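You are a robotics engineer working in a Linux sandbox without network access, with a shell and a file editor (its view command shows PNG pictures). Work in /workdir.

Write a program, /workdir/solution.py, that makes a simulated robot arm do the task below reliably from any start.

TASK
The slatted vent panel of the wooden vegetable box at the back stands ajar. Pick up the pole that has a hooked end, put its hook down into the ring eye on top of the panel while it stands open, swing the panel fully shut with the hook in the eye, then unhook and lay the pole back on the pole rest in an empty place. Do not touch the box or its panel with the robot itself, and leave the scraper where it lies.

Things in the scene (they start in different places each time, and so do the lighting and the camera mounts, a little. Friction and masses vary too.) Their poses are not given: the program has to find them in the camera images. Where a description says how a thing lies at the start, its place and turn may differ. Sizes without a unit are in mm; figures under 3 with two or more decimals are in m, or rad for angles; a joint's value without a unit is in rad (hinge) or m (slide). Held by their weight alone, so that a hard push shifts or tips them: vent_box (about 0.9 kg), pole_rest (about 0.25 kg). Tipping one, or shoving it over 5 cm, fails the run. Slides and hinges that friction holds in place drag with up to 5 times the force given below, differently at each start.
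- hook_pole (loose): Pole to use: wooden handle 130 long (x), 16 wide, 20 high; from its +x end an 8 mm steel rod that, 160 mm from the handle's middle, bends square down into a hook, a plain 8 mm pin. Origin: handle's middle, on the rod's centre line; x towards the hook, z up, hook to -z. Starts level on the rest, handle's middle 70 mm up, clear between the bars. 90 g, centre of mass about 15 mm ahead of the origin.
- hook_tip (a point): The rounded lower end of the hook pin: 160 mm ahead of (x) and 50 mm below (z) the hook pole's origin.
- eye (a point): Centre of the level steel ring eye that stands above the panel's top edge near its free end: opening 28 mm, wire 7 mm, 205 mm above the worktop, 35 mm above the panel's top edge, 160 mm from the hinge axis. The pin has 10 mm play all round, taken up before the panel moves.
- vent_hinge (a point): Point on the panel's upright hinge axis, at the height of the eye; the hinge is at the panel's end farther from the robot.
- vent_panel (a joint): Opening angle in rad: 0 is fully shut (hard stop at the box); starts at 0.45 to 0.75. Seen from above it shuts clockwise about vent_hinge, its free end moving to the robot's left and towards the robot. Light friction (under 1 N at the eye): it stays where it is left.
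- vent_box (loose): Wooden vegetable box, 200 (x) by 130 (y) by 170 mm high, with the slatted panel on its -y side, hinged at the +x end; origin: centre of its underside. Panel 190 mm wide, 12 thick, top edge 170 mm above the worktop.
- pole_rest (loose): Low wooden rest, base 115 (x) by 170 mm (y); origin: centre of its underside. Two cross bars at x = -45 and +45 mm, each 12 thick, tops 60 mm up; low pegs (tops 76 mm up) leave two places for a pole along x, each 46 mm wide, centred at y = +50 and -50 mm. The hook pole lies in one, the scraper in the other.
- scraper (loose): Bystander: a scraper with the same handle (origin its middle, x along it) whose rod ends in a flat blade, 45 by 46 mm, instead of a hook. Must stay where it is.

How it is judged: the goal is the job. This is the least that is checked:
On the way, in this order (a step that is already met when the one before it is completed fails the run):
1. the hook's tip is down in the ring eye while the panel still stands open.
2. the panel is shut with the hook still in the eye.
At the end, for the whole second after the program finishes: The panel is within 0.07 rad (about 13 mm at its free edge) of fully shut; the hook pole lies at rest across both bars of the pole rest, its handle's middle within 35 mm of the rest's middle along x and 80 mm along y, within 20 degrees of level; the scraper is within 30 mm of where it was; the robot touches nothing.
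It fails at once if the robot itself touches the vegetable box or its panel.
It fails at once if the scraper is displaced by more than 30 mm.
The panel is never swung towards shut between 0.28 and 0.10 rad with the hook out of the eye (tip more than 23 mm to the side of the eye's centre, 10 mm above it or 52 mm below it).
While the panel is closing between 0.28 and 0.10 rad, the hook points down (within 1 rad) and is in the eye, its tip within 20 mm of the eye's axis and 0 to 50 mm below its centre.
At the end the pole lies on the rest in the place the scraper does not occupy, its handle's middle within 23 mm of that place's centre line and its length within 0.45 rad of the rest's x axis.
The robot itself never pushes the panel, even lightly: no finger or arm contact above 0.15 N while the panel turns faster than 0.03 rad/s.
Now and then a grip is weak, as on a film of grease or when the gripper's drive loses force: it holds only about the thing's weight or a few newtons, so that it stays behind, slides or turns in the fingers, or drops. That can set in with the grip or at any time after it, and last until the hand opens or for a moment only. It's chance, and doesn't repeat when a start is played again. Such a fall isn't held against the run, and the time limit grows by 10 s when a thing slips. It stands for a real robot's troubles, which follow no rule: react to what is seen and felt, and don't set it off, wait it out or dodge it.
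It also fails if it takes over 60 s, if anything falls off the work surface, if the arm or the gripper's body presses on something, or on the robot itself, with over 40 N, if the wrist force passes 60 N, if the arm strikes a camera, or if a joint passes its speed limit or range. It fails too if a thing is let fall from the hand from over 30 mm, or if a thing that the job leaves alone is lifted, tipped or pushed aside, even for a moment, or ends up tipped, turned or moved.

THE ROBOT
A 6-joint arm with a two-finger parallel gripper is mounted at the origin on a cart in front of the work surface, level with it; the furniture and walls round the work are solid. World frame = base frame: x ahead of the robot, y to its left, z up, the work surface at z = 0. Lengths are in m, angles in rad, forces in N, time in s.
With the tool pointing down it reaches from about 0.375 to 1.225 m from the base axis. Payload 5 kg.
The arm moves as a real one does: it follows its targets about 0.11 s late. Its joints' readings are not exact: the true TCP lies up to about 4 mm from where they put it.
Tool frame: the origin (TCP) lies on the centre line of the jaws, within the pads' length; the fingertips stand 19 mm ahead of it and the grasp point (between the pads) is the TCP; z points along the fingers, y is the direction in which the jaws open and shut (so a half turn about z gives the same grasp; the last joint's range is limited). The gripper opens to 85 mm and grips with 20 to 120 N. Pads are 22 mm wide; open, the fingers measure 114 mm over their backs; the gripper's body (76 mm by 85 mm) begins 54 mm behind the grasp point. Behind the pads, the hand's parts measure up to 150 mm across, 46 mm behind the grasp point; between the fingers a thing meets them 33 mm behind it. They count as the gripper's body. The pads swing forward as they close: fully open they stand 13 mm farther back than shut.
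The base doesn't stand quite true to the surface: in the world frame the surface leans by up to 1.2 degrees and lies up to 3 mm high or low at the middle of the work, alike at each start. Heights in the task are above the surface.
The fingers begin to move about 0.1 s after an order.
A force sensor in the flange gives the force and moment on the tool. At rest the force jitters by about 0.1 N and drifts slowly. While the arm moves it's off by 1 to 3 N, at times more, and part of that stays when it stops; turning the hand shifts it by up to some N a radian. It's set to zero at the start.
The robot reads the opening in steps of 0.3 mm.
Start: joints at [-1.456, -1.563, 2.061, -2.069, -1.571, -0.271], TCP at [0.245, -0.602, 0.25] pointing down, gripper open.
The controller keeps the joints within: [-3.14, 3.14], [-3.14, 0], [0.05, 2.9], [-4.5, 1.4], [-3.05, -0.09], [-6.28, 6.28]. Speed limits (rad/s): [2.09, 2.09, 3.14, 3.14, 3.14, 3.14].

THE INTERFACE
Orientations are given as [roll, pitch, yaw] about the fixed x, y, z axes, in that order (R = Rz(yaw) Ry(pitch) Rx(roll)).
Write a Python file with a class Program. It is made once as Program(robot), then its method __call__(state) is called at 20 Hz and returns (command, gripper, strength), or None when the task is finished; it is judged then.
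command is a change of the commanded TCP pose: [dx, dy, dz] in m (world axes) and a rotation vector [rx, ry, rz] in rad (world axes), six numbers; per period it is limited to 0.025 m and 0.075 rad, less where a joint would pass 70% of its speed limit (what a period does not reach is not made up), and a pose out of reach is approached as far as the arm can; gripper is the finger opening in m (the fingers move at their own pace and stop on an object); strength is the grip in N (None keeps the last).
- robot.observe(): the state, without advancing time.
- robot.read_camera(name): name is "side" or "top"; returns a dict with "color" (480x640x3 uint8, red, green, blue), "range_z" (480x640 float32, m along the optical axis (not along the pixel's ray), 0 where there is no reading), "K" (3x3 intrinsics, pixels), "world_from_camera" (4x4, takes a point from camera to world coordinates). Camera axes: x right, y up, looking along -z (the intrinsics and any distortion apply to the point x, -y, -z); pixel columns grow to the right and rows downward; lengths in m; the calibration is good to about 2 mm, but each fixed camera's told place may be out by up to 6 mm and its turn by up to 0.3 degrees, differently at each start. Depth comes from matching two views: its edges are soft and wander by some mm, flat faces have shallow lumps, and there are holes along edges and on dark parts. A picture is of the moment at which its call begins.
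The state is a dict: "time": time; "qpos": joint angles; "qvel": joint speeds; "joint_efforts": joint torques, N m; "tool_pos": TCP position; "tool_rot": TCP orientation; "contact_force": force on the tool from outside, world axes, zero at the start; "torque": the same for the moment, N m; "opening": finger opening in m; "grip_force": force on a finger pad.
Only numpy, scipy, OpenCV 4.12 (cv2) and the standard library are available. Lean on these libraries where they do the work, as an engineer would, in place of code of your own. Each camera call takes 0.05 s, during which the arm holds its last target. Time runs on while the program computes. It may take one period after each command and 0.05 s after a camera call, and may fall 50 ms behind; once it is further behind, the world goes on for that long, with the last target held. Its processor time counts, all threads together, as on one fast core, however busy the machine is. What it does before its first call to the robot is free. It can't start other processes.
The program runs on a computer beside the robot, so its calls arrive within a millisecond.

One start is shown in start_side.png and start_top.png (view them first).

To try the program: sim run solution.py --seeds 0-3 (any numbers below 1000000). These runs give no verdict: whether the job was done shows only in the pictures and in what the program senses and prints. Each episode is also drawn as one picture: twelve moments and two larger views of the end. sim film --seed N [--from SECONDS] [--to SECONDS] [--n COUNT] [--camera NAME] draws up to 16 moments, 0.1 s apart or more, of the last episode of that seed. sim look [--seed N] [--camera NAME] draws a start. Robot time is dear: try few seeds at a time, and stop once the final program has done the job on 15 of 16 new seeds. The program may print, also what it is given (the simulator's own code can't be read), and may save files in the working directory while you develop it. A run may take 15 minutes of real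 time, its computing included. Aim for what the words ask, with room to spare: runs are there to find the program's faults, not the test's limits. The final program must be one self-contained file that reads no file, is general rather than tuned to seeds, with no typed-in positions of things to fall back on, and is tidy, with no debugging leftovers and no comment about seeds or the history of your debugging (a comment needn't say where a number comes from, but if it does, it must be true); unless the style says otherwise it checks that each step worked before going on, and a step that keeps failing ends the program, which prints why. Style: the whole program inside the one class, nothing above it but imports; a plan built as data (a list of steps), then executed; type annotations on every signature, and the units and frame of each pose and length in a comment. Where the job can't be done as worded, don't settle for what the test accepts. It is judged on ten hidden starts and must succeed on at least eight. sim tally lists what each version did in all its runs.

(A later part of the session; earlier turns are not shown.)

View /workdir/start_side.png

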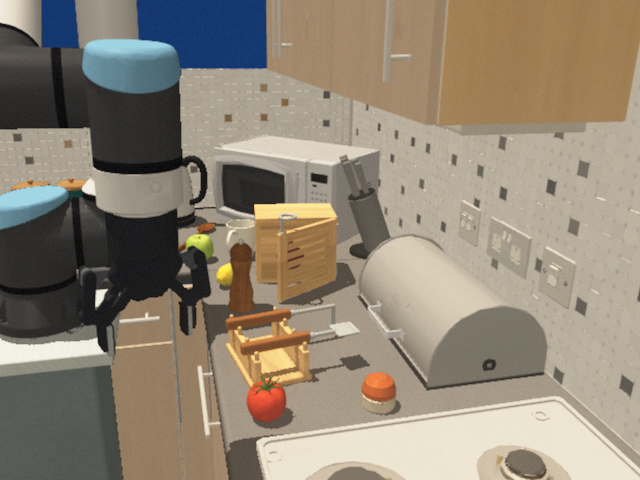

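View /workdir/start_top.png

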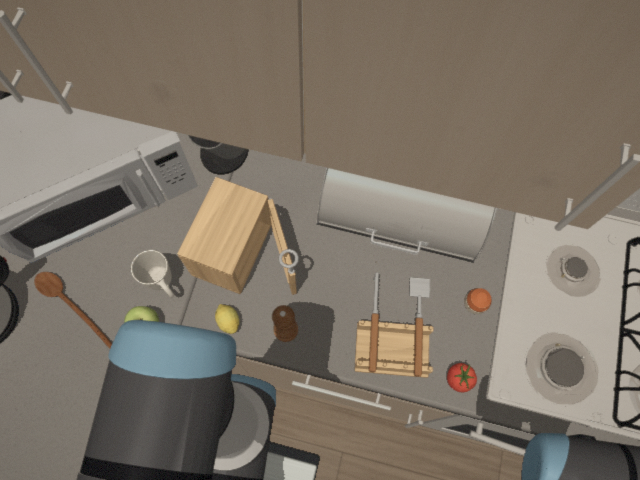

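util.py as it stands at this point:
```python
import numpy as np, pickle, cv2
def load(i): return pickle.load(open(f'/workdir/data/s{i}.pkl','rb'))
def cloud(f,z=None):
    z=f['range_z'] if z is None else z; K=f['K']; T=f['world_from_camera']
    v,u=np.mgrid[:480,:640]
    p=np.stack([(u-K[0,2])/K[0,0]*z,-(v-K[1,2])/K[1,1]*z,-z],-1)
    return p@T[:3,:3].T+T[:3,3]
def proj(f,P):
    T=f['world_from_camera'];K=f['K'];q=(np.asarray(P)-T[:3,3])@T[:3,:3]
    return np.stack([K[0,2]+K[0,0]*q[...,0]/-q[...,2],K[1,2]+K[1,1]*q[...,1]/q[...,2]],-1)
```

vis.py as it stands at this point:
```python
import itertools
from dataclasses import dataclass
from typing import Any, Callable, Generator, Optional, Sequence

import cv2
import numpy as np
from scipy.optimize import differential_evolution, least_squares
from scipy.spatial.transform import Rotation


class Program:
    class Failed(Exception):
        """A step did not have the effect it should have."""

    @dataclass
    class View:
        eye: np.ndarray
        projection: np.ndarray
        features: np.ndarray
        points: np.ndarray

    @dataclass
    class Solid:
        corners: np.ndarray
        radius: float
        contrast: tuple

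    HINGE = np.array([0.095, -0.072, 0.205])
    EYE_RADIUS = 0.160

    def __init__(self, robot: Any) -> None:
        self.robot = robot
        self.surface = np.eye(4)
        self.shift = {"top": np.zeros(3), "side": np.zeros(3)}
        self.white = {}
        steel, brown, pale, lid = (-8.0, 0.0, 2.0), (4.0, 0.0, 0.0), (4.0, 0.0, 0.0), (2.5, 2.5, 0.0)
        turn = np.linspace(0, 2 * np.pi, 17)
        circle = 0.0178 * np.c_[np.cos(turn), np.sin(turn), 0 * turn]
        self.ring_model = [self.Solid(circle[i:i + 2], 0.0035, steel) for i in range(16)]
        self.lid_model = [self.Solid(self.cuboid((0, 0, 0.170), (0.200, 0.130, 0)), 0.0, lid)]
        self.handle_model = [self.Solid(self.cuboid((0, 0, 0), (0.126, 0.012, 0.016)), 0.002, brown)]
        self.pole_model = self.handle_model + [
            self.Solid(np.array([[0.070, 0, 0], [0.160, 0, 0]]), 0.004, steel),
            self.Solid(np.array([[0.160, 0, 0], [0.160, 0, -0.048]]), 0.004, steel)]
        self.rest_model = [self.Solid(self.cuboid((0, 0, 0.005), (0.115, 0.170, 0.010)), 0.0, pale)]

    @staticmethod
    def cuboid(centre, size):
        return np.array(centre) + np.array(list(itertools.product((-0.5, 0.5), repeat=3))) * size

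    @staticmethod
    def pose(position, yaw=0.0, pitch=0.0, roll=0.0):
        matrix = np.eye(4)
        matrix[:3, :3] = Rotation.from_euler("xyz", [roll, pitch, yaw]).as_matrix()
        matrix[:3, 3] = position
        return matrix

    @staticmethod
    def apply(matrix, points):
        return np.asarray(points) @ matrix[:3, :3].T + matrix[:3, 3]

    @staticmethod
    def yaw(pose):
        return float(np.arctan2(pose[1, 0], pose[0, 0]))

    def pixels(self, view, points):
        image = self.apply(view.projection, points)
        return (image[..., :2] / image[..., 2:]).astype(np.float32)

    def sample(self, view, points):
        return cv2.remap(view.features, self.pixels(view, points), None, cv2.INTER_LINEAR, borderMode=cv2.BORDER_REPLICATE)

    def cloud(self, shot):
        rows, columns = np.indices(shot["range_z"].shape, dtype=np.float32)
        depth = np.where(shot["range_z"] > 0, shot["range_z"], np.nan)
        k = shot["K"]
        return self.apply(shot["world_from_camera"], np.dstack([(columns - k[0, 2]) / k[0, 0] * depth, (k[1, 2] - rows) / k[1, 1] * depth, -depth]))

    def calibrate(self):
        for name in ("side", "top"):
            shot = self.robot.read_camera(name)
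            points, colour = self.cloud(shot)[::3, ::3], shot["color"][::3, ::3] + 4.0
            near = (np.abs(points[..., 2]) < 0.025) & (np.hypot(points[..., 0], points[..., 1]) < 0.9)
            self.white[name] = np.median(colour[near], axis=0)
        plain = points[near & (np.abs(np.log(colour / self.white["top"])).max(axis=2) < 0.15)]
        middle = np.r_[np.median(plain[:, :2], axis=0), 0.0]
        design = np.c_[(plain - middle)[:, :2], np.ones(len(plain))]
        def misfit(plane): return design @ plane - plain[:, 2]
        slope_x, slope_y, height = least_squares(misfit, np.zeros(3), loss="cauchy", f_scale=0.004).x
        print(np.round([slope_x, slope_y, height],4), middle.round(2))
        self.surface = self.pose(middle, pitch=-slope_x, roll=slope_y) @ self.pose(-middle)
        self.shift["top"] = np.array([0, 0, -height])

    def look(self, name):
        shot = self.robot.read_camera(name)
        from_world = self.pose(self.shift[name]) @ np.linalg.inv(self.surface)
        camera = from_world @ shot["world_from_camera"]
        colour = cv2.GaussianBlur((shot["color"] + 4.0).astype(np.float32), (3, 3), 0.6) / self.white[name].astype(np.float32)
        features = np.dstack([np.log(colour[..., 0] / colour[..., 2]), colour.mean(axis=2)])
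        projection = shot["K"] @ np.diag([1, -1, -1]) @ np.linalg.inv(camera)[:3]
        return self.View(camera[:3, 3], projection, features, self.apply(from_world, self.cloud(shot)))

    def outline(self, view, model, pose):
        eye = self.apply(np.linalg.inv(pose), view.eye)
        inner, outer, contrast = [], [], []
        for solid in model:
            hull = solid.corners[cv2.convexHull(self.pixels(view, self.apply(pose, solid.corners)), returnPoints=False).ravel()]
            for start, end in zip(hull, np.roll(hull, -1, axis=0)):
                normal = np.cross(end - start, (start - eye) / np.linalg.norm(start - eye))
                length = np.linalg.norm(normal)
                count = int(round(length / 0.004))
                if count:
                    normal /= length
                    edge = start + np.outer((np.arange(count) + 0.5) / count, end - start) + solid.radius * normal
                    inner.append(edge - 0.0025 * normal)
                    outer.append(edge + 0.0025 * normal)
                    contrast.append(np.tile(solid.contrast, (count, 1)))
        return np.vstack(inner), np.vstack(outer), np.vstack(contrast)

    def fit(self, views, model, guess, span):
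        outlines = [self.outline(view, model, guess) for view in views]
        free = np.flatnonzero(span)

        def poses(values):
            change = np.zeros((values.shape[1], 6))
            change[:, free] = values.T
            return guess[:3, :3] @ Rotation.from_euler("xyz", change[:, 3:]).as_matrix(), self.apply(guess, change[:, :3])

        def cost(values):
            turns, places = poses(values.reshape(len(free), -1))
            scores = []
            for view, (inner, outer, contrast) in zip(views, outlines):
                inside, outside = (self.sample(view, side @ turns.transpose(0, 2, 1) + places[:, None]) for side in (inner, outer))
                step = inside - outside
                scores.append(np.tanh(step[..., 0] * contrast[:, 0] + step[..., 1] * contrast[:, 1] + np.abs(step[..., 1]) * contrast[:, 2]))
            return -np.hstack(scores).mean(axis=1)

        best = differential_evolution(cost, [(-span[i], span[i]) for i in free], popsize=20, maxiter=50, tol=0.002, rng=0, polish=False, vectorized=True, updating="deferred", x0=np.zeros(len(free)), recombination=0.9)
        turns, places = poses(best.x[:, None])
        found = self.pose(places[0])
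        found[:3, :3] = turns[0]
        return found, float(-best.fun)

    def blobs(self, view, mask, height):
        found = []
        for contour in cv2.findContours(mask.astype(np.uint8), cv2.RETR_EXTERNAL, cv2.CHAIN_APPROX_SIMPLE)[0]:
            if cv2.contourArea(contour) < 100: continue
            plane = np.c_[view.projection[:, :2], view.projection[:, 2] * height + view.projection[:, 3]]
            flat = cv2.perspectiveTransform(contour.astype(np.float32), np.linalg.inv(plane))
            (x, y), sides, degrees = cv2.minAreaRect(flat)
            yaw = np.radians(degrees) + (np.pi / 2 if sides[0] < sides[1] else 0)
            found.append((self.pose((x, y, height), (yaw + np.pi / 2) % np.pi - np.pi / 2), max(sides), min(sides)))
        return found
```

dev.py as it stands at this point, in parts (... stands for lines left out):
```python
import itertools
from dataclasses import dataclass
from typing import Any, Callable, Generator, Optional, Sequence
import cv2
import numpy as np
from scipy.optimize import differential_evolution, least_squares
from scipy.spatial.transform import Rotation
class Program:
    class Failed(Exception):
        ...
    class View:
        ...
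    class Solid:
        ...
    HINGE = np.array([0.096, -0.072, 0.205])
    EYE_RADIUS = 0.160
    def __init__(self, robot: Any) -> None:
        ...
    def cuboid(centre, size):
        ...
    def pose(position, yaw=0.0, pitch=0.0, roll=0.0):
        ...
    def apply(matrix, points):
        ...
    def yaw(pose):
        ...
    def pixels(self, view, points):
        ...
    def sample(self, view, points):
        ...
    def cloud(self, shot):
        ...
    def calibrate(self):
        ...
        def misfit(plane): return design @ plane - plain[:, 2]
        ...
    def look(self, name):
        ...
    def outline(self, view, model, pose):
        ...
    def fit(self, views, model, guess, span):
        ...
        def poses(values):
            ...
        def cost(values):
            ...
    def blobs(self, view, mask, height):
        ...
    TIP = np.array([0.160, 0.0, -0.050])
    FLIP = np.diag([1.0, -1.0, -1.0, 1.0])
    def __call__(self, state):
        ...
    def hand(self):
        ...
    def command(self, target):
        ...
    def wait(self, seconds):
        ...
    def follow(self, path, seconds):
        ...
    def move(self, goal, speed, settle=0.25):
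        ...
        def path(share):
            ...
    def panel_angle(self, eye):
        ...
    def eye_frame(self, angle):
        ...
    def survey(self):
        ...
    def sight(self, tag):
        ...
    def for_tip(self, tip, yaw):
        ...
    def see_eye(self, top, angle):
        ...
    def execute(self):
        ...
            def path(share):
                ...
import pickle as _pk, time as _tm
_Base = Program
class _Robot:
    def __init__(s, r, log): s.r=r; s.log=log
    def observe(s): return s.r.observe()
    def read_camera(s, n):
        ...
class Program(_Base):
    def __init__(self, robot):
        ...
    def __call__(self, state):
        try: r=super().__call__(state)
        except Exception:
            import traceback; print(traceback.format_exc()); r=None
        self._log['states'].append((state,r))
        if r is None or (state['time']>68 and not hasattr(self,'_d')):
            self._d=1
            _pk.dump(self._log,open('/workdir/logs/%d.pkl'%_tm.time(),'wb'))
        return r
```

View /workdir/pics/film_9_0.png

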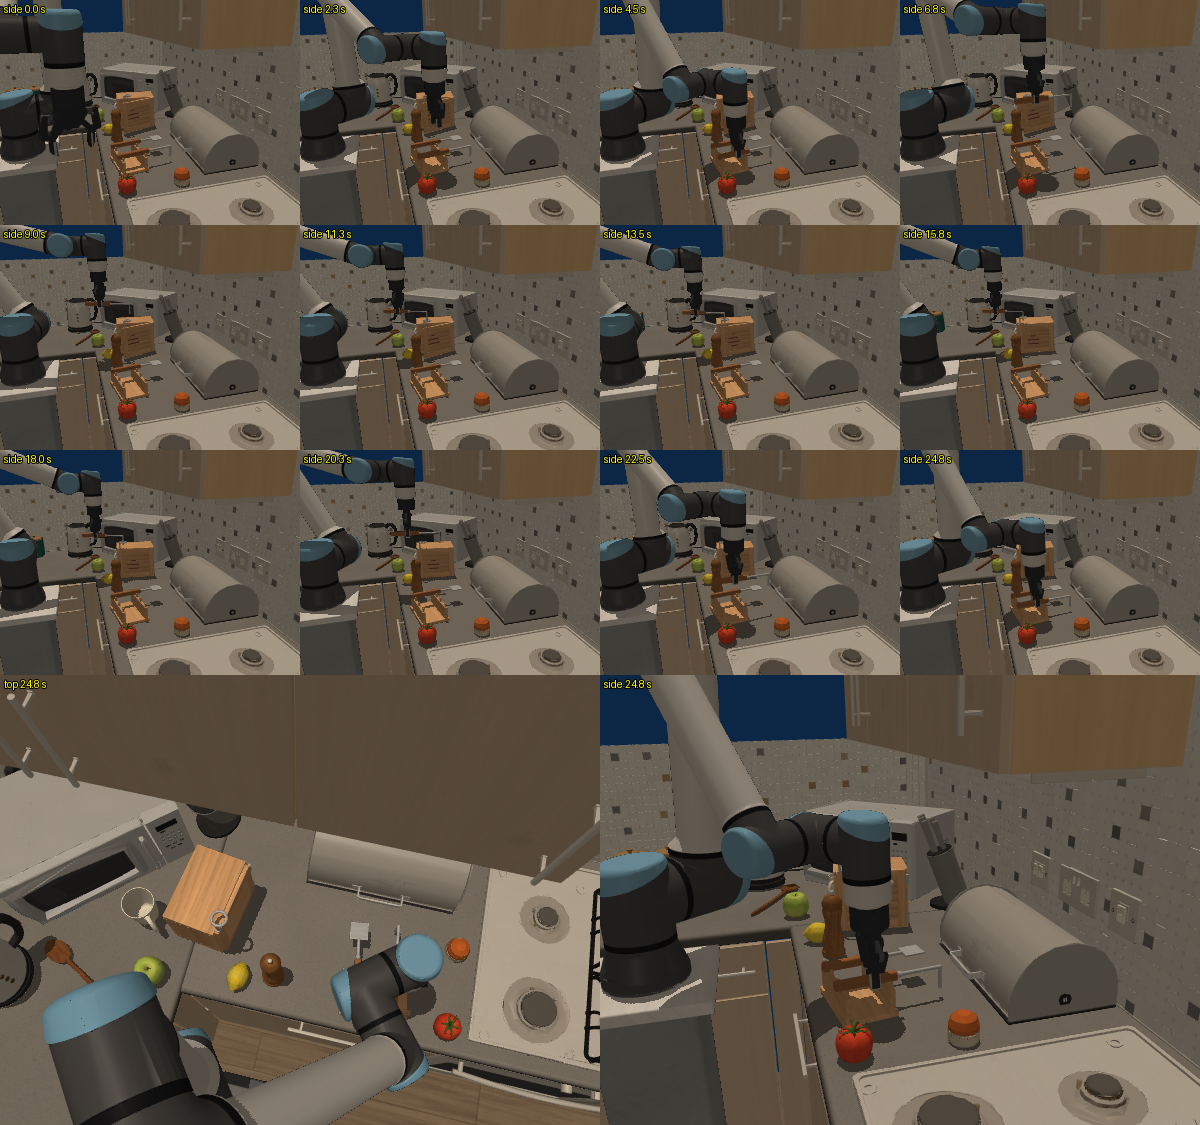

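```bash
cd /workdir; sim film --seed 0 --from 3.2 --to 5.3 --n 4 --camera side;  sim film --seed 0 --from 9.8 --to 24.8 --n 6 --camera top; ls pics
```

```text
picture: /workdir/pics/part_0_0.png
picture: /workdir/pics/part_1_0.png
a.png
b.png
film_9_0.png
look_1.png
look_2.png
look_3.png
part_0_0.png
part_1_0.png
```

View /workdir/pics/part_0_0.png

View /workdir/pics/part_1_0.png

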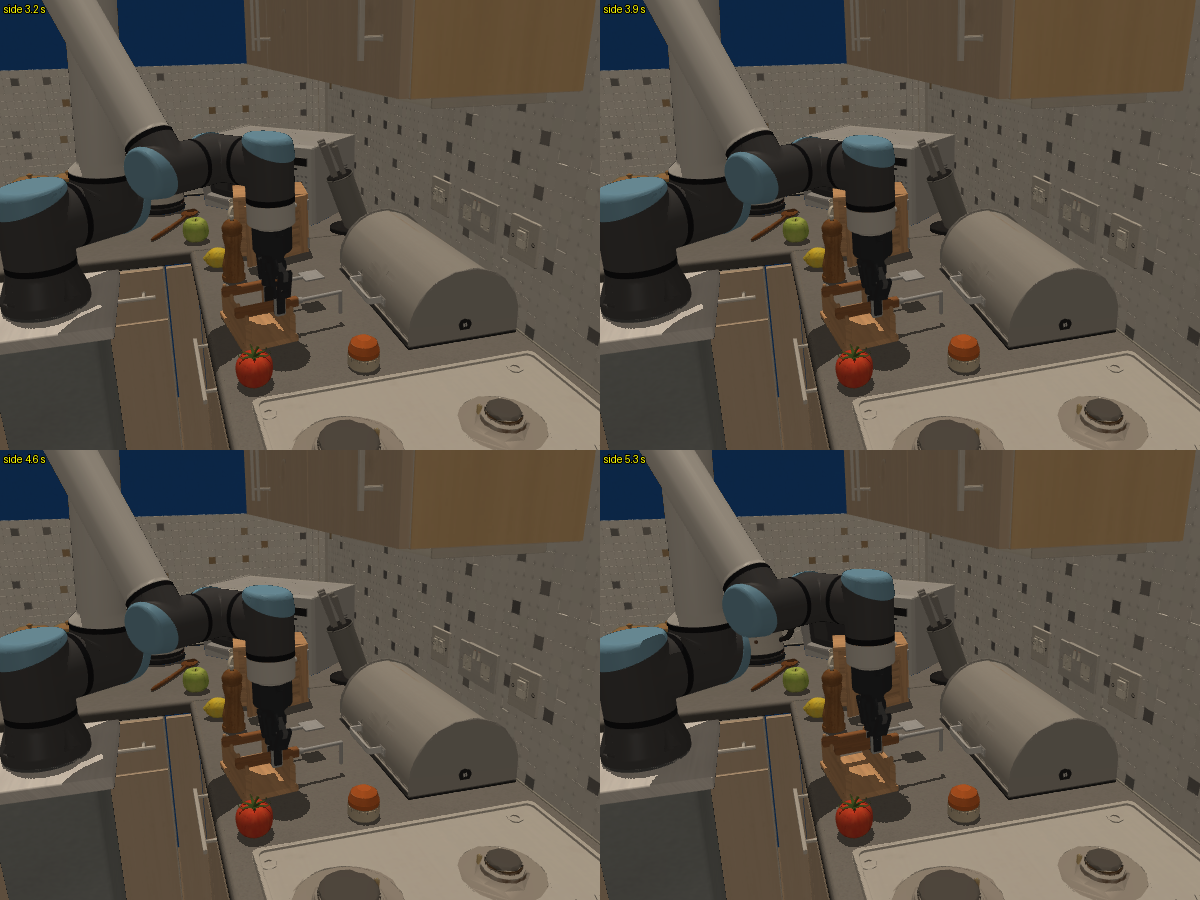

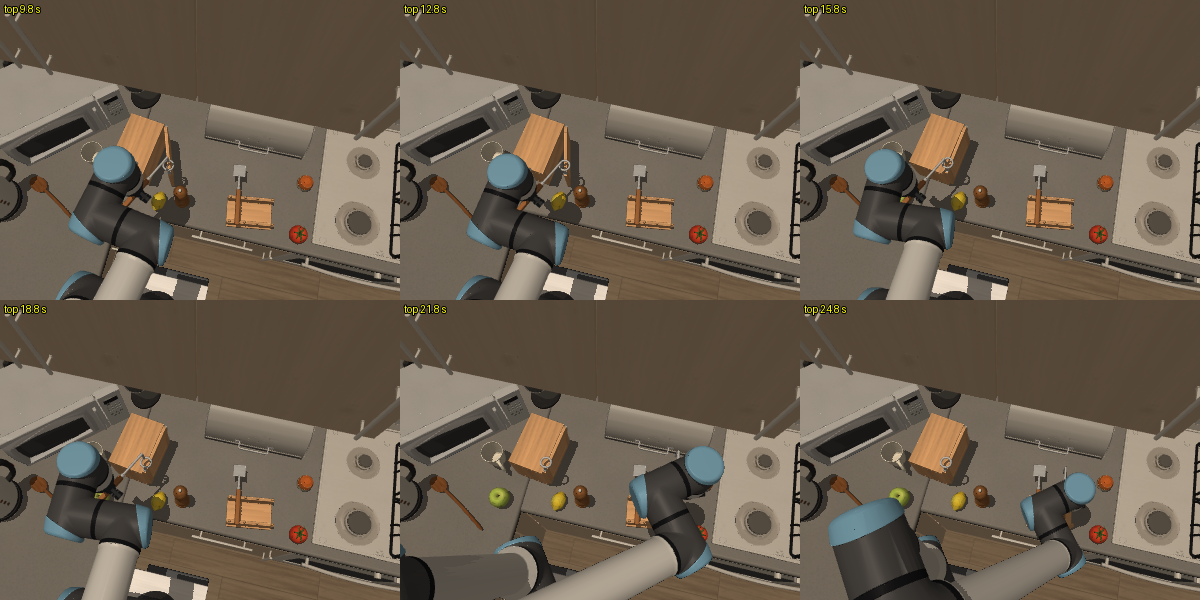

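```bash
cd /workdir; cat > solution.py <<'E'
import itertools
from dataclasses import dataclass
from typing import Any, Callable, Generator, Iterator, Optional, Sequence

import cv2
import numpy as np
from scipy.optimize import differential_evolution, least_squares
from scipy.spatial.transform import Rotation


class Program:
    """Shuts the vent panel with the hook pole and lays the pole back on its rest.

    Lengths are in m, angles in rad, forces in N, times in s. A pose is a 4x4 matrix.
    Unless a comment names another frame, poses and points are in the surface frame: the
    world frame leant so that the worktop is z = 0. The hand frame is the tool frame turned
    half round its x axis, so that its z points up when the fingers point down.
    """

    class Failed(Exception):
        """A step did not have the effect it should have."""

    @dataclass
    class Step:
        name: str
        action: Callable[[], Iterator[np.ndarray]]  # yields one command per period
        needed: Optional[Callable[[], bool]]  # the step is skipped when this says no
        fallback: str  # the step to go on from when this one fails

    @dataclass
    class View:
        camera: np.ndarray  # the camera's centre, m
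        projection: np.ndarray  # 3x4, surface frame to pixels
        features: np.ndarray  # per pixel: warmth (0 on the worktop), brightness (1 on it)
        points: np.ndarray  # per pixel: the point seen, m, NaN without a reading

    @dataclass
    class Solid:
        corners: np.ndarray  # of a convex body, m, in its owner's frame
        radius: float  # the body is grown by this all round, m
        contrast: tuple  # weights of its outline's step in warmth, brightness, |brightness|

    PERIOD = 0.05  # s
    TRIES = 4  # failures of one step that end the program
    STRENGTH = 80.0  # N
    JAWS_OPEN = 0.050  # m
    HANDLE_WIDTH = 0.016  # m
    FLIP = np.diag([1.0, -1.0, -1.0, 1.0])  # hand frame <-> tool frame
    TIP = np.array([0.160, 0.0, -0.050])  # hook tip, m, pole frame
    BALANCE = 0.015  # centre of mass, m along the pole frame's x
    HINGE = np.array([0.096, -0.072, 0.205])  # hinge axis at the eye's height, m, box frame
    EYE_ARM = 0.160  # hinge axis to eye, m
    PLAY = 0.009  # how far the pin leads the eye's centre when it pushes, m
    HOOK_DEPTH = 0.020  # tip below the eye's centre when hooked, m
    BOX_HEIGHT = 0.170  # m above the worktop
    TRAVEL_HEIGHT = 0.290  # of the handle, m above the worktop; the tip then clears the eye
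    PLACES = ((0.0, 0.050, 0.070), (0.0, -0.050, 0.070))  # of a handle's middle, m, rest frame
    MIN_REACH = 0.390  # least distance of the hand from the base axis, m
    SHUT = 0.012  # panel angle that counts as fully shut, rad

    def __init__(self, robot: Any) -> None:
        self.robot = robot
        self.state = robot.observe()
        self.surface = np.eye(4)  # the surface frame in the world frame
        self.shift = {"top": np.zeros(3), "side": np.zeros(3)}  # camera corrections, m
        self.white: dict[str, np.ndarray] = {}  # the worktop's colour in each camera
        self.target = np.eye(4)  # commanded hand pose
        self.box = np.eye(4)
        self.rest = np.eye(4)
        self.place = np.eye(4)  # pose of the pole lying in the middle of its place
        self.pole = np.eye(4)  # pose of the pole when last seen
        self.held = np.eye(4)  # pose of the pole in the hand frame
        self.eye = np.zeros(3)  # centre of the ring, m
        self.opening = self.JAWS_OPEN  # commanded, m
        self.holding = False
        self.hooked = False
        self.shut = False

        steel, wood, lid = (-8.0, 0.0, 2.0), (4.0, 0.0, 0.0), (2.5, 2.5, 0.0)
        turn = np.linspace(0, 2 * np.pi, 17)
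        circle = 0.0175 * np.c_[np.cos(turn), np.sin(turn), 0 * turn]
        # Shapes, m, in the frames of the eye, the box, the rest and the pole.
        self.ring_model = [self.Solid(circle[i:i + 2], 0.0035, steel) for i in range(16)]
        self.lid_model = [self.Solid(self.cuboid((0, 0, self.BOX_HEIGHT), (0.200, 0.130, 0)), 0, lid)]
        self.rest_model = [self.Solid(self.cuboid((0, 0, 0.005), (0.115, 0.170, 0.010)), 0, wood)]
        self.pole_model = [
            self.Solid(self.cuboid((0, 0, 0), (0.126, 0.012, 0.016)), 0.002, wood),
            self.Solid(np.array([[0.070, 0, 0], [0.160, 0, 0]]), 0.004, steel),
            self.Solid(np.array([[0.160, 0, 0], [0.160, 0, -0.048]]), 0.004, steel),
        ]

        self.plan = [
            self.Step("survey", self.survey, None, "survey"),
            self.Step("pick up", self.pick_up, None, "let go"),
            self.Step("hook in", self.hook_in, self.panel_open, "unhook"),
            self.Step("swing shut", self.swing_shut, self.panel_open, "unhook"),
            self.Step("unhook", self.unhook, self.in_eye, "lay down"),
            self.Step("lay down", self.lay_down, self.in_hand, "let go"),
            self.Step("let go", self.let_go, None, "let go"),
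            self.Step("find pole", self.find_pole, None, "find pole"),
            self.Step("check result", self.check_result, None, "pick up"),
        ]
        self.commands = self.execute()

    def __call__(self, state: dict) -> Optional[tuple[np.ndarray, float, float]]:
        self.state = state
        command = next(self.commands, None)
        return None if command is None else (command, self.opening, self.STRENGTH)

    def execute(self) -> Iterator[np.ndarray]:
        """Works through the plan, going on from a step's fallback when it fails."""
        names = [step.name for step in self.plan]
        failures = dict.fromkeys(names, 0)
        index = 0
        while index < len(self.plan):
            step = self.plan[index]
            index += 1
            try:
                if step.needed is None or step.needed():
                    yield from step.action()
            except self.Failed as why:
                failures[step.name] += 1
                print(f"{self.state['time']:.1f} s, {step.name}: {why}")
                if failures[step.name] >= self.TRIES:
                    print(f"Giving up: '{step.name}' keeps failing.")
                    return
                index = names.index(step.fallback)
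        print(f"Done: panel at {self.panel_angle():.3f} rad, pole back on the rest.")

    def require(self, condition: bool, complaint: str) -> None:
        if not condition:
            raise self.Failed(complaint)

    def panel_open(self) -> bool:
        return not self.shut

    def in_eye(self) -> bool:
        return self.hooked and self.holding

    def in_hand(self) -> bool:
        return self.holding

    # ---------------------------------------------------------------- steps

    def survey(self) -> Iterator[np.ndarray]:
        """Finds the worktop, the box, the eye, the rest and the hook pole."""
        yield from self.wait(self.PERIOD)
        self.find_worktop()
        self.target = self.hand()
        top = self.look("top")
        self.find_box(top)
        self.find_eye(top, (0.45, 0.60, 0.75))
        seen, score = self.fit([self.look("side")], self.ring_model, self.pose(self.eye), (0.022, 0, 0.022, 0, 0, 0))
        self.require(score > 0.5, "the side camera does not show the eye")
        self.shift["side"] += self.eye - seen[:3, 3]
        self.find_rest(top)
        places = [self.rest @ self.pose(place) for place in self.PLACES]
        tools = [self.fit([top], self.pole_model, place, (0.025, 0.015, 0, 0, 0, 0.12)) for place in places]
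        blades = [self.blade_score(top, tool) for tool, _ in tools]
        hook = int(np.argmin(blades))
        self.require(np.ptp(blades) > 0.3 and tools[hook][1] > 0.45, "cannot tell the hook pole from the scraper")
        self.place, self.pole = places[hook], tools[hook][0]

    def pick_up(self) -> Iterator[np.ndarray]:
        """Grips the handle at the pole's balance point, clear of the bars, and lifts it."""
        ahead = (np.linalg.inv(self.place) @ self.pole)[0, 3]  # m, along the rest's x
        along = np.clip(self.BALANCE, -0.018 - ahead, 0.018 - ahead)  # m, pole frame
        grasp = self.pole @ self.pose((along, 0, -0.005))
        self.held = np.linalg.inv(grasp) @ self.pole
        yield from self.move(self.raised(grasp, 0.140), 0.40)
        yield from self.move(self.raised(grasp, 0.025), 0.25)
        self.require((yield from self.move(grasp, 0.05, limit=8.0)), "the fingers met something")
        yield from self.work_jaws(0.0)
        self.require(abs(self.state["opening"] - self.HANDLE_WIDTH) < 0.006, "the handle is not between the pads")
        self.holding = True
        yield from self.move(self.raised(grasp, 0.030), 0.10)
        yield from self.sight_pole(False)
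        self.require(self.pole[2, 3] > grasp[2, 3] + 0.022 and self.tilt() < 0.15, "the pole did not come up level")

    def hook_in(self) -> Iterator[np.ndarray]:
        """Lines the tip up over the eye by sight and lowers it in."""
        yaw = self.hooking_yaw()
        yield from self.travel(self.hand_for_tip(self.eye + (0, 0, 0.030), yaw))
        for _ in range(4):
            top = yield from self.sight_pole(True)
            self.require(self.tilt() < 0.25, "the pole has turned in the fingers")
            self.find_eye(top, (self.panel_angle(),))
            if np.hypot(*self.tip_offset()[:2]) < 0.003 and self.tip_offset()[2] < 0.020:
                break
            yield from self.move(self.hand_for_tip(self.eye + (0, 0, 0.014), yaw), 0.10)
        else:
            raise self.Failed("the tip does not line up with the eye")
        self.hooked = True
        down = self.hand_for_tip(self.eye - (0, 0, self.HOOK_DEPTH), yaw)
        self.require((yield from self.move(down, 0.05, limit=4.0)), "the hook met something")
        yield from self.check_hooked()

    def swing_shut(self) -> Iterator[np.ndarray]:
        """Leads the pin round the hinge, in stages, until the eye is seen at the stop."""
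        for goal in (0.32, 0.05, 0.0, 0.0, 0.0):  # panel angles, rad
            angle = self.panel_angle()
            if angle < self.SHUT:
                break
            if angle > goal:
                yield from self.swing_to(goal)
                yield from self.check_hooked(goal)
        self.require(self.panel_angle() < 2 * self.SHUT, "the panel does not shut")
        self.shut = True

    def unhook(self) -> Iterator[np.ndarray]:
        """Centres the pin in the eye and lifts it straight out."""
        centred = self.pose(np.r_[-self.tip_offset()[:2], 0]) @ self.target
        yield from self.move(centred, 0.05)
        self.hooked = False
        self.require((yield from self.move(self.raised(centred, 0.055), 0.10, limit=6.0)), "the hook caught")
        top = yield from self.sight_pole(True)
        self.find_eye(top, (self.panel_angle(),))
        self.require(self.tip_offset()[2] > 0.008, "the hook is still in the eye")

    def lay_down(self) -> Iterator[np.ndarray]:
        """Carries the pole to its place and lowers it until the bars are felt."""
        yield from self.travel(self.raised(self.place @ np.linalg.inv(self.held), 0.035))
        yield from self.sight_pole(False)
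        down = self.place @ np.linalg.inv(self.held)
        if (yield from self.move(self.raised(down, 0.005), 0.05, limit=5.0)):
            yield from self.move(self.raised(down, -0.005), 0.010, limit=3.0)
        self.require(self.hand()[2, 3] - down[2, 3] < 0.008, "the pole stopped above the bars")

    def let_go(self) -> Iterator[np.ndarray]:
        """Opens the hand and takes it out of the cameras' way."""
        self.holding = self.hooked = False
        yield from self.work_jaws(self.JAWS_OPEN)
        aside = self.pose(self.apply(self.rest, (-0.080, -0.250, 0.220)), self.yaw(self.rest))
        yield from self.move(self.raised(self.target, max(0.220 - self.target[2, 3], 0)), 0.30)
        yield from self.move(aside, 0.40)
        yield from self.wait(0.2)

    def find_pole(self) -> Iterator[np.ndarray]:
        yield from self.wait(self.PERIOD)
        top = self.look("top")
        self.pole, score = self.fit([top], self.pole_model, self.place, (0.035, 0.018, 0, 0, 0, 0.2))
        self.require(score > 0.45, "the pole is not on the rest")

    def check_result(self) -> Iterator[np.ndarray]:
        yield from self.wait(self.PERIOD)
        top = self.look("top")
        self.find_box(top)
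        self.find_eye(top, (0.0, 0.15, 0.30, 0.45, 0.60, 0.75))
        self.shut = self.panel_angle() < 0.04
        self.require(self.shut, "the panel is still open")
        lie = np.linalg.inv(self.place) @ self.pole
        self.require(abs(lie[0, 3]) < 0.020 and abs(lie[1, 3]) < 0.016 and abs(self.yaw(lie)) < 0.3, "the pole is out of place")

    # ---------------------------------------------------------------- parts of steps

    def hooking_yaw(self) -> float:
        """The pole's heading, rad, nearest straight ahead that keeps the whole swing in reach."""
        eyes = [self.eye_pose(angle)[:3, 3] for angle in np.linspace(self.panel_angle(), -0.06, 4)]
        for yaw in np.arange(0, -1.0, -0.05):
            if min(np.hypot(*self.hand_for_tip(eye, yaw)[:2, 3]) for eye in eyes) > self.MIN_REACH:
                return float(yaw)
        raise self.Failed("the eye is out of reach")

    def hand_for_tip(self, tip: np.ndarray, yaw: float) -> np.ndarray:
        """The upright hand pose with heading `yaw` that puts the hook's tip at `tip`."""
        return self.pose(tip - self.apply(self.pose((0, 0, 0), yaw) @ self.held, self.TIP), yaw)

    def swing_to(self, goal: float) -> Iterator[np.ndarray]:
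        """Moves the pin along the eye's arc far enough to bring the panel to `goal`, rad."""
        yaw = self.yaw(self.target)
        tip = self.apply(self.target @ self.held, self.TIP)
        hinge = self.apply(self.box, self.HINGE)
        arm = self.eye - hinge - (0, 0, self.HOOK_DEPTH)  # hinge to tip, m
        angle, start = self.panel_angle(), self.angle_about_hinge(tip)
        lead = np.clip(angle - start, 0.007 / self.EYE_ARM, 0.012 / self.EYE_ARM) if angle - start > 0.03 else self.PLAY / self.EYE_ARM
        sweep = goal - lead - start  # rad

        def on_arc(share: float) -> np.ndarray:
            return hinge + self.apply(self.pose((0, 0, 0), start - angle + share * sweep), arm)

        def path(share: float) -> np.ndarray:
            return self.hand_for_tip(on_arc(share) + (1 - share) * (tip - on_arc(0)), yaw)

        yield from self.follow(path, max(0.5, abs(sweep) * self.EYE_ARM / 0.04), limit=8.0)

    def check_hooked(self, expected: Optional[float] = None) -> Iterator[np.ndarray]:
        """Looks at the pole and the eye, which should be near the panel angle `expected`, rad."""
        top = yield from self.sight_pole(True)
        self.find_eye(top, (self.angle_about_hinge(self.apply(self.pole, self.TIP)),))
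        offset = self.tip_offset()
        self.require(np.hypot(*offset[:2]) < 0.016 and -0.040 < offset[2] < -0.008, "the tip is not down in the eye")

    def tip_offset(self) -> np.ndarray:
        """From the eye's centre to the hook's tip, m."""
        return self.apply(self.hand() @ self.held, self.TIP) - self.eye

    def tilt(self) -> float:
        """How far the pole has turned in the fingers, rad."""
        return float(abs(np.arcsin(self.held[2, 0])))

    def eye_pose(self, angle: float) -> np.ndarray:
        """The eye at a panel angle; x points at the hinge."""
        return self.box @ self.pose(self.HINGE, angle) @ self.pose((-self.EYE_ARM, 0, 0))

    def angle_about_hinge(self, point: np.ndarray) -> float:
        arm = self.HINGE - self.apply(np.linalg.inv(self.box), point)  # m, box frame
        return float(np.arctan2(arm[1], arm[0]))

    def panel_angle(self) -> float:
        return self.angle_about_hinge(self.eye)

    # ---------------------------------------------------------------- motion

    def hand(self) -> np.ndarray:
        """The measured hand pose."""
        roll, pitch, yaw = self.state["tool_rot"]
        return np.linalg.inv(self.surface) @ self.pose(self.state["tool_pos"], yaw, pitch, roll) @ self.FLIP

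    def command(self, target: np.ndarray) -> np.ndarray:
        """Makes `target` the commanded hand pose; returns the change in world axes."""
        old, new = self.surface @ self.target, self.surface @ target
        self.target = target
        return np.r_[new[:3, 3] - old[:3, 3], Rotation.from_matrix(new[:3, :3] @ old[:3, :3].T).as_rotvec()]

    def wait(self, seconds: float) -> Iterator[np.ndarray]:
        for _ in range(round(seconds / self.PERIOD)):
            yield np.zeros(6)

    def work_jaws(self, opening: float) -> Iterator[np.ndarray]:
        """Orders an opening, m, and waits until the fingers stand still."""
        self.opening = opening
        yield from self.wait(0.3)
        for _ in range(12):
            before = self.state["opening"]
            yield from self.wait(0.1)
            if abs(self.state["opening"] - before) < 0.0005:
                return

    def follow(self, path: Callable[[float], np.ndarray], seconds: float, limit: float) -> Generator[np.ndarray, None, bool]:
        """Eases the hand through path(0..1). Stops, with False, if the force changes by `limit`, N."""
        count = max(4, int(np.ceil(seconds / self.PERIOD)))
        shares = 0.5 - 0.5 * np.cos(np.pi * np.arange(1, count + 1) / count)
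        tare = np.array(self.state["contact_force"])
        for share in np.r_[shares, 1.0, 1.0]:
            yield self.command(path(share))
            if self.holding and self.state["opening"] < self.HANDLE_WIDTH / 2:
                self.holding = False
                raise self.Failed("the pole has slipped out of the hand")
            if np.linalg.norm(self.state["contact_force"] - tare) > limit:
                yield self.command(self.hand())
                yield from self.wait(0.2)
                return False
        return True

    def move(self, goal: np.ndarray, speed: float, limit: float = 25.0) -> Generator[np.ndarray, None, bool]:
        """Moves the hand straight to `goal` at up to `speed`, m/s; see follow."""
        start = self.target
        shift = goal[:3, 3] - start[:3, 3]
        turn = Rotation.from_matrix(goal[:3, :3] @ start[:3, :3].T).as_rotvec()

        def path(share: float) -> np.ndarray:
            pose = self.pose(start[:3, 3] + share * shift)
            pose[:3, :3] = Rotation.from_rotvec(share * turn).as_matrix() @ start[:3, :3]
            return pose

        distance = np.linalg.norm(shift)
        turn_rate, acceleration = 1.1, 1.0  # rad/s, m/s^2
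        seconds = np.pi / 2 * max(distance / speed, np.linalg.norm(turn) / turn_rate, np.sqrt(2 * distance / acceleration))
        return (yield from self.follow(path, seconds, limit))

    def travel(self, goal: np.ndarray) -> Iterator[np.ndarray]:
        """Takes the hand up, across above everything on the worktop, and down to `goal`."""
        over = [self.raised(pose, max(self.TRAVEL_HEIGHT - pose[2, 3], 0)) for pose in (self.target, goal)]
        for waypoint in (*over, goal):
            if np.abs(waypoint - self.target).max() > 0.001:
                self.require((yield from self.move(waypoint, 0.35)), "the way is blocked")

    # ---------------------------------------------------------------- finding things

    def find_worktop(self) -> None:
        """Measures the worktop's colour in both cameras and its lean in the top one."""
        for name in ("side", "top"):
            shot = self.robot.read_camera(name)
            points, colour = self.cloud(shot)[::3, ::3], shot["color"][::3, ::3] + 4.0  # world frame
            low = (np.abs(points[..., 2]) < 0.025) & (np.hypot(points[..., 0], points[..., 1]) < 0.9)
            self.white[name] = np.median(colour[low], axis=0).astype(np.float32)
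        bare = points[low & (np.abs(np.log(colour / self.white["top"])).max(axis=2) < 0.15)]
        middle = np.r_[np.median(bare[:, :2], axis=0), 0.0]
        design = np.c_[(bare - middle)[:, :2], np.ones(len(bare))]

        def misfit(plane: np.ndarray) -> np.ndarray:
            return design @ plane - bare[:, 2]

        slope_x, slope_y, height = least_squares(misfit, np.zeros(3), loss="cauchy", f_scale=0.004).x
        self.surface = self.pose(middle, pitch=-slope_x, roll=slope_y) @ self.pose(-middle)
        # The worktop's height in the world is known better than the camera's.
        self.shift["top"] = np.array([0, 0, -height])

    def find_box(self, top: View) -> None:
        warmth, height = top.features[..., 0], top.points[..., 2]
        lid = ((np.abs(height - self.BOX_HEIGHT) < 0.012) & (warmth > 0.08)).astype(np.uint8)
        lid = cv2.morphologyEx(lid, cv2.MORPH_CLOSE, np.ones((3, 3)))
        guess = self.find_rectangle(top, lid, self.BOX_HEIGHT, (0.200, 0.130))
        self.box, score = self.fit([top], self.lid_model, guess, (0.015, 0.015, 0, 0, 0, 0.12))
        self.require(score > 0.4, "the box is not in sight")

    def find_rest(self, top: View) -> None:
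        guess = self.find_rectangle(top, top.features[..., 0] > 0.1, 0.010, (0.115, 0.170))
        self.rest, score = self.fit([top], self.rest_model, guess, (0.015, 0.015, 0, 0, 0, 0.08))
        self.require(score > 0.3, "the rest is not in sight")

    def find_eye(self, top: View, angles: Sequence[float]) -> None:
        """Searches for the ring along its arc, round each of the panel angles given, rad."""
        fits = [self.fit([top], self.ring_model, self.eye_pose(angle), (0.007, 0.018, 0, 0, 0, 0)) for angle in angles]
        ring, score = self.best(fits)
        self.require(score > 0.5, "the eye is not in sight")
        self.eye = ring[:3, 3]

    def find_rectangle(self, top: View, mask: np.ndarray, height: float, size: tuple[float, float]) -> np.ndarray:
        """The pose on the worktop, x away from the robot, under the patch most like `size` at `height`, m."""
        mask = cv2.morphologyEx(mask.astype(np.uint8), cv2.MORPH_OPEN, np.ones((13, 13)))
        plane = np.c_[top.projection[:, :2], top.projection[:, 2:] @ (height, 1)]
        fits = []
        for contour in cv2.findContours(mask, cv2.RETR_EXTERNAL, cv2.CHAIN_APPROX_SIMPLE)[0]:
            centre, sides, degrees = cv2.minAreaRect(cv2.perspectiveTransform(contour.astype(np.float32), np.linalg.inv(plane)))
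            for turn, measured in ((0, sides), (90, sides[::-1])):
                yaw = np.radians((degrees + turn + 90) % 180 - 90)
                fits.append((self.pose((*centre, 0), yaw), -np.abs(np.subtract(measured, size)).sum()))
        self.require(bool(fits), "nothing wooden is in sight")
        return self.best(fits)[0]

    def blade_score(self, top: View, tool: np.ndarray) -> float:
        """How well a scraper's blade fits at the end of the tool with this pose."""
        blade = [self.Solid(self.cuboid((0.142, 0, 0), (0.045, 0.046, 0)), 0, self.pole_model[1].contrast)]
        return self.fit([top], blade, tool, (0.008, 0.003, 0, 0, 0, 0))[1]

    def sight_pole(self, from_top: bool) -> Generator[np.ndarray, None, View]:
        """Measures how the pole sits in the hand; returns the last view taken.

        Over the rest the arm hides the pole from the top camera; there it is taken to lie
        midway between the jaws and the side camera gives the remainder.
        """
        yield from self.wait(0.1)
        views = [self.look(name) for name in (("side", "top") if from_top else ("side",))]
        if not from_top:
            self.held = self.pose(self.held[:3, 3] * (1, 0, 1), pitch=-np.arcsin(self.held[2, 0]))
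        span = (0.015, 0.015 * from_top, 0.012, 0, 0.15, 0.04 * from_top)
        pole, score = self.fit(views, self.pole_model, self.hand() @ self.held, span)
        self.require(score > 0.4, "the pole is not where the hand should hold it")
        self.pole, self.held = pole, np.linalg.inv(self.hand()) @ pole
        return views[-1]

    # ---------------------------------------------------------------- pictures

    def cloud(self, shot: dict) -> np.ndarray:
        """The point seen in each pixel, m, world frame."""
        depth, k = np.where(shot["range_z"] > 0, shot["range_z"], np.nan), shot["K"]
        rows, columns = np.indices(depth.shape)
        local = np.dstack([(columns - k[0, 2]) / k[0, 0] * depth, (k[1, 2] - rows) / k[1, 1] * depth, -depth])
        return self.apply(shot["world_from_camera"], local)

    def look(self, name: str) -> View:
        """Takes a picture. Warmth, log(red / blue), tells steel from wood in light and shade alike."""
        shot = self.robot.read_camera(name)
        from_world = self.pose(self.shift[name]) @ np.linalg.inv(self.surface)
        camera = from_world @ shot["world_from_camera"]
        colour = cv2.GaussianBlur(shot["color"].astype(np.float32) + 4, (3, 3), 0.6) / self.white[name]
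        features = np.dstack([np.log(colour[..., 0] / colour[..., 2]), colour.mean(axis=2)])
        projection = shot["K"] @ np.diag([1, -1, -1]) @ np.linalg.inv(camera)[:3]
        return self.View(camera[:3, 3], projection, features, self.apply(from_world, self.cloud(shot)))

    def pixels(self, view: View, points: np.ndarray) -> np.ndarray:
        image = self.apply(view.projection, points)
        return (image[..., :2] / image[..., 2:]).astype(np.float32)

    def outline(self, view: View, model: list[Solid], pose: np.ndarray) -> tuple[np.ndarray, np.ndarray, np.ndarray]:
        """Points just inside and just outside the model's outline, m, model frame, and their weights."""
        spacing, margin = 0.004, 0.0025  # m
        camera = self.apply(np.linalg.inv(pose), view.camera)
        inner, outer, weights = [], [], []
        for solid in model:
            flat = self.pixels(view, self.apply(pose, solid.corners))
            hull = solid.corners[cv2.convexHull(flat, returnPoints=False).ravel()]
            for start, end in zip(hull, np.roll(hull, -1, axis=0)):
                normal = np.cross(end - start, (start - camera) / np.linalg.norm(start - camera))
                count = round(np.linalg.norm(normal) / spacing)
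                if count:
                    normal /= np.linalg.norm(normal)
                    edge = start + np.outer((np.arange(count) + 0.5) / count, end - start) + solid.radius * normal
                    inner.append(edge - margin * normal)
                    outer.append(edge + margin * normal)
                    weights.append(np.tile(solid.contrast, (count, 1)))
        return np.vstack(inner), np.vstack(outer), np.vstack(weights)

    def fit(self, views: list[View], model: list[Solid], guess: np.ndarray, span: Sequence[float]) -> tuple[np.ndarray, float]:
        """The pose near `guess` at which the model's outline best meets the pictures, and a score up to 1.

        `span` bounds the search: x, y, z, m, and roll, pitch, yaw, rad, in the frame of `guess`.
        """
        outlines = [self.outline(view, model, guess) for view in views]
        free = np.flatnonzero(span)

        def poses(values: np.ndarray) -> tuple[np.ndarray, np.ndarray]:
            change = np.zeros((values.size // len(free), 6))
            change[:, free] = values.T
            return guess[:3, :3] @ Rotation.from_euler("xyz", change[:, 3:]).as_matrix(), self.apply(guess, change[:, :3])

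        def cost(values: np.ndarray) -> np.ndarray:
            turns, places = poses(values)
            scores = []
            for view, (inner, outer, weights) in zip(views, outlines):
                inside, outside = (
                    cv2.remap(view.features, self.pixels(view, side @ turns.transpose(0, 2, 1) + places[:, None]),
                              None, cv2.INTER_LINEAR, borderMode=cv2.BORDER_REPLICATE)
                    for side in (inner, outer))
                step = inside - outside
                scores.append(np.tanh(step[..., 0] * weights[:, 0] + step[..., 1] * weights[:, 1] + np.abs(step[..., 1]) * weights[:, 2]))
            return -np.hstack(scores).mean(axis=1)

        result = differential_evolution(
            cost, [(-span[i], span[i]) for i in free], x0=np.zeros(len(free)), popsize=20, maxiter=50, tol=0.002,
            recombination=0.9, rng=0, polish=False, vectorized=True, updating="deferred")
        turns, places = poses(result.x)
        found = self.pose(places[0])
        found[:3, :3] = turns[0]
        return found, float(-result.fun)

    # ---------------------------------------------------------------- geometry

    @staticmethod
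    def best(fits: Sequence[tuple[np.ndarray, float]]) -> tuple[np.ndarray, float]:
        return fits[int(np.argmax([score for _, score in fits]))]

    @staticmethod
    def cuboid(centre: Sequence[float], size: Sequence[float]) -> np.ndarray:
        return np.array(centre) + np.array(list(itertools.product((-0.5, 0.5), repeat=3))) * size

    @staticmethod
    def pose(position: Sequence[float], yaw: float = 0.0, pitch: float = 0.0, roll: float = 0.0) -> np.ndarray:
        matrix = np.eye(4)
        matrix[:3, :3] = Rotation.from_euler("xyz", [roll, pitch, yaw]).as_matrix()
        matrix[:3, 3] = position
        return matrix

    def raised(self, pose: np.ndarray, height: float) -> np.ndarray:
        return self.pose((0, 0, height)) @ pose

    @staticmethod
    def apply(matrix: np.ndarray, points: Any) -> np.ndarray:
        return np.asarray(points) @ matrix[:3, :3].T + matrix[:3, 3]

    @staticmethod
    def yaw(pose: np.ndarray) -> float:
        return float(np.arctan2(pose[1, 0], pose[0, 0]))
E
cat > logwrap.txt <<'E'


import pickle as _pk, time as _tm
_Base = Program
class _Robot:
    def __init__(s, r, log): s.r=r; s.log=log
    def observe(s): return s.r.observe()
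    def read_camera(s, n):
        st=s.r.observe(); f=s.r.read_camera(n); _pk.dump(('shot',n,st,f),s.log); return f
class Program(_Base):
    def __init__(self, robot):
        name='/workdir/logs/%d.pkl'%_tm.time(); print(name)
        self._log=open(name,'wb',buffering=0)
        self._scores=[]
        super().__init__(_Robot(robot,self._log))
    def _note(self,t): _pk.dump(('note',self.state['time'],t),self._log)
    def fit(self, views, model, guess, span):
        r=super().fit(views,model,guess,span)
        _pk.dump(('fit',self.state['time'],[v.projection for v in views],[v.camera for v in views],[(m.corners,m.radius,m.contrast) for m in model],guess,span,r),self._log)
        return r
    def sight_pole(self,*a):
        r=yield from super().sight_pole(*a)
        self._note('held %s %s tipoff %s'%((self.held[:3,3]*1e3).round(1),Rotation.from_matrix(self.held[:3,:3]).as_euler('xyz').round(3),(self.tip_offset()*1e3).round(1)))
        return r
    def find_eye(self,*a):
        super().find_eye(*a); self._note('eye %s angle %.3f'%((self.eye*1e3).round(1),self.panel_angle()))
    def __call__(self, state):
        try: r=super().__call__(state)
        except Exception:
            import traceback; print(traceback.format_exc()); r=None
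        _pk.dump(('state',state,r,self.target),self._log)
        if r is None: print('lie',(np.linalg.inv(self.place)@self.pole)[:3,3].round(4))
        return r
E
cat > rl.py <<'E'
import pickle,sys,glob,numpy as np
def read(f):
    out=[];h=open(f,'rb')
    try:
        while 1: out.append(pickle.load(h))
    except Exception: return out
def get(a): return sorted(glob.glob('/workdir/logs/*.pkl'))[int(a)] if len(a)<5 else '/workdir/logs/%s.pkl'%a
if __name__=='__main__':
    np.set_printoptions(suppress=True,linewidth=200)
    L=read(get(sys.argv[1])); t0,t1,k=(map(float,sys.argv[2:5]) if len(sys.argv)>2 else (0,0,1)); n=0; sc=[]
    for e in L:
        if e[0]=='fit': sc.append(round(e[-1][1],2))
        if e[0]=='note': print('%.2f'%e[1],e[2],sc); sc=[]
        if e[0]=='state' and t0<=e[1]['time']<t1:
            s=e[1];n+=1
            if n%k==0: print('  %.2f'%s['time'],(s['tool_pos']*1e3).round(1),'F',s['contact_force'].round(1),'T',s['torque'].round(2),'op %.1f g %.1f'%(s['opening']*1e3,s['grip_force']))
    print(sc)
E
cat > t3.py <<'E'
from util import *; from solution import Program; import glob,time
class R:
    def __init__(s,d): s.d=d
    def read_camera(s,n): return s.d[n][0]
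    def observe(s): return s.d['state']
for i in range(8):
    p=Program(R(load(i))); f=p.fit; sc=[]
    def g(*a):
        r=f(*a); sc.append(round(r[1],2)); return r
    p.fit=g; t=time.process_time(); list(p.survey()); print(sc,p.panel_angle(),(np.linalg.inv(p.place)@p.pole)[:2,3].round(3),round(time.process_time()-t,2))
E
OMP_NUM_THREADS=1 python3 t3.py
```

```text
[0.75, 0.94, 0.66, 0.31, 0.79, 0.61, 0.54, 0.69, 0.74, 0.04] 0.452546675478466 [0.003 0.001] 0.46
[0.74, 0.88, 0.88, 0.11, 0.87, 0.64, 0.67, 0.53, 0.09, 0.72] 0.4995959252677027 [-0.007 -0.   ] 0.43
[0.83, 0.77, 0.95, 0.3, 0.78, 0.63, 0.52, 0.65, 0.68, 0.08] 0.5832830850272404 [-0.003  0.001] 0.44
[0.78, 0.8, 0.58, 0.18, 0.79, 0.58, 0.54, 0.69, 0.66, 0.05] 0.4649584608040205 [0.001 0.001] 0.46
[0.67, 0.17, 0.84, 0.84, 0.83, 0.5, 0.58, 0.73, 0.72, 0.05] 0.7098099696743652 [-0.001  0.001] 0.4
[0.67, 0.26, 0.89, 0.89, 0.82, 0.45, 0.72, 0.57, 0.12, 0.81] 0.6480276511659291 [0.001 0.   ] 0.48
[0.68, 0.22, 0.61, 0.87, 0.81, 0.51, 0.7, 0.51, 0.05, 0.83] 0.7341173824864273 [0.008 0.   ] 0.49
[0.79, 0.82, 0.8, 0.13, 0.81, 0.63, 0.56, 0.68, 0.73, 0.07] 0.4794910186189511 [-0.002  0.   ] 0.49
```

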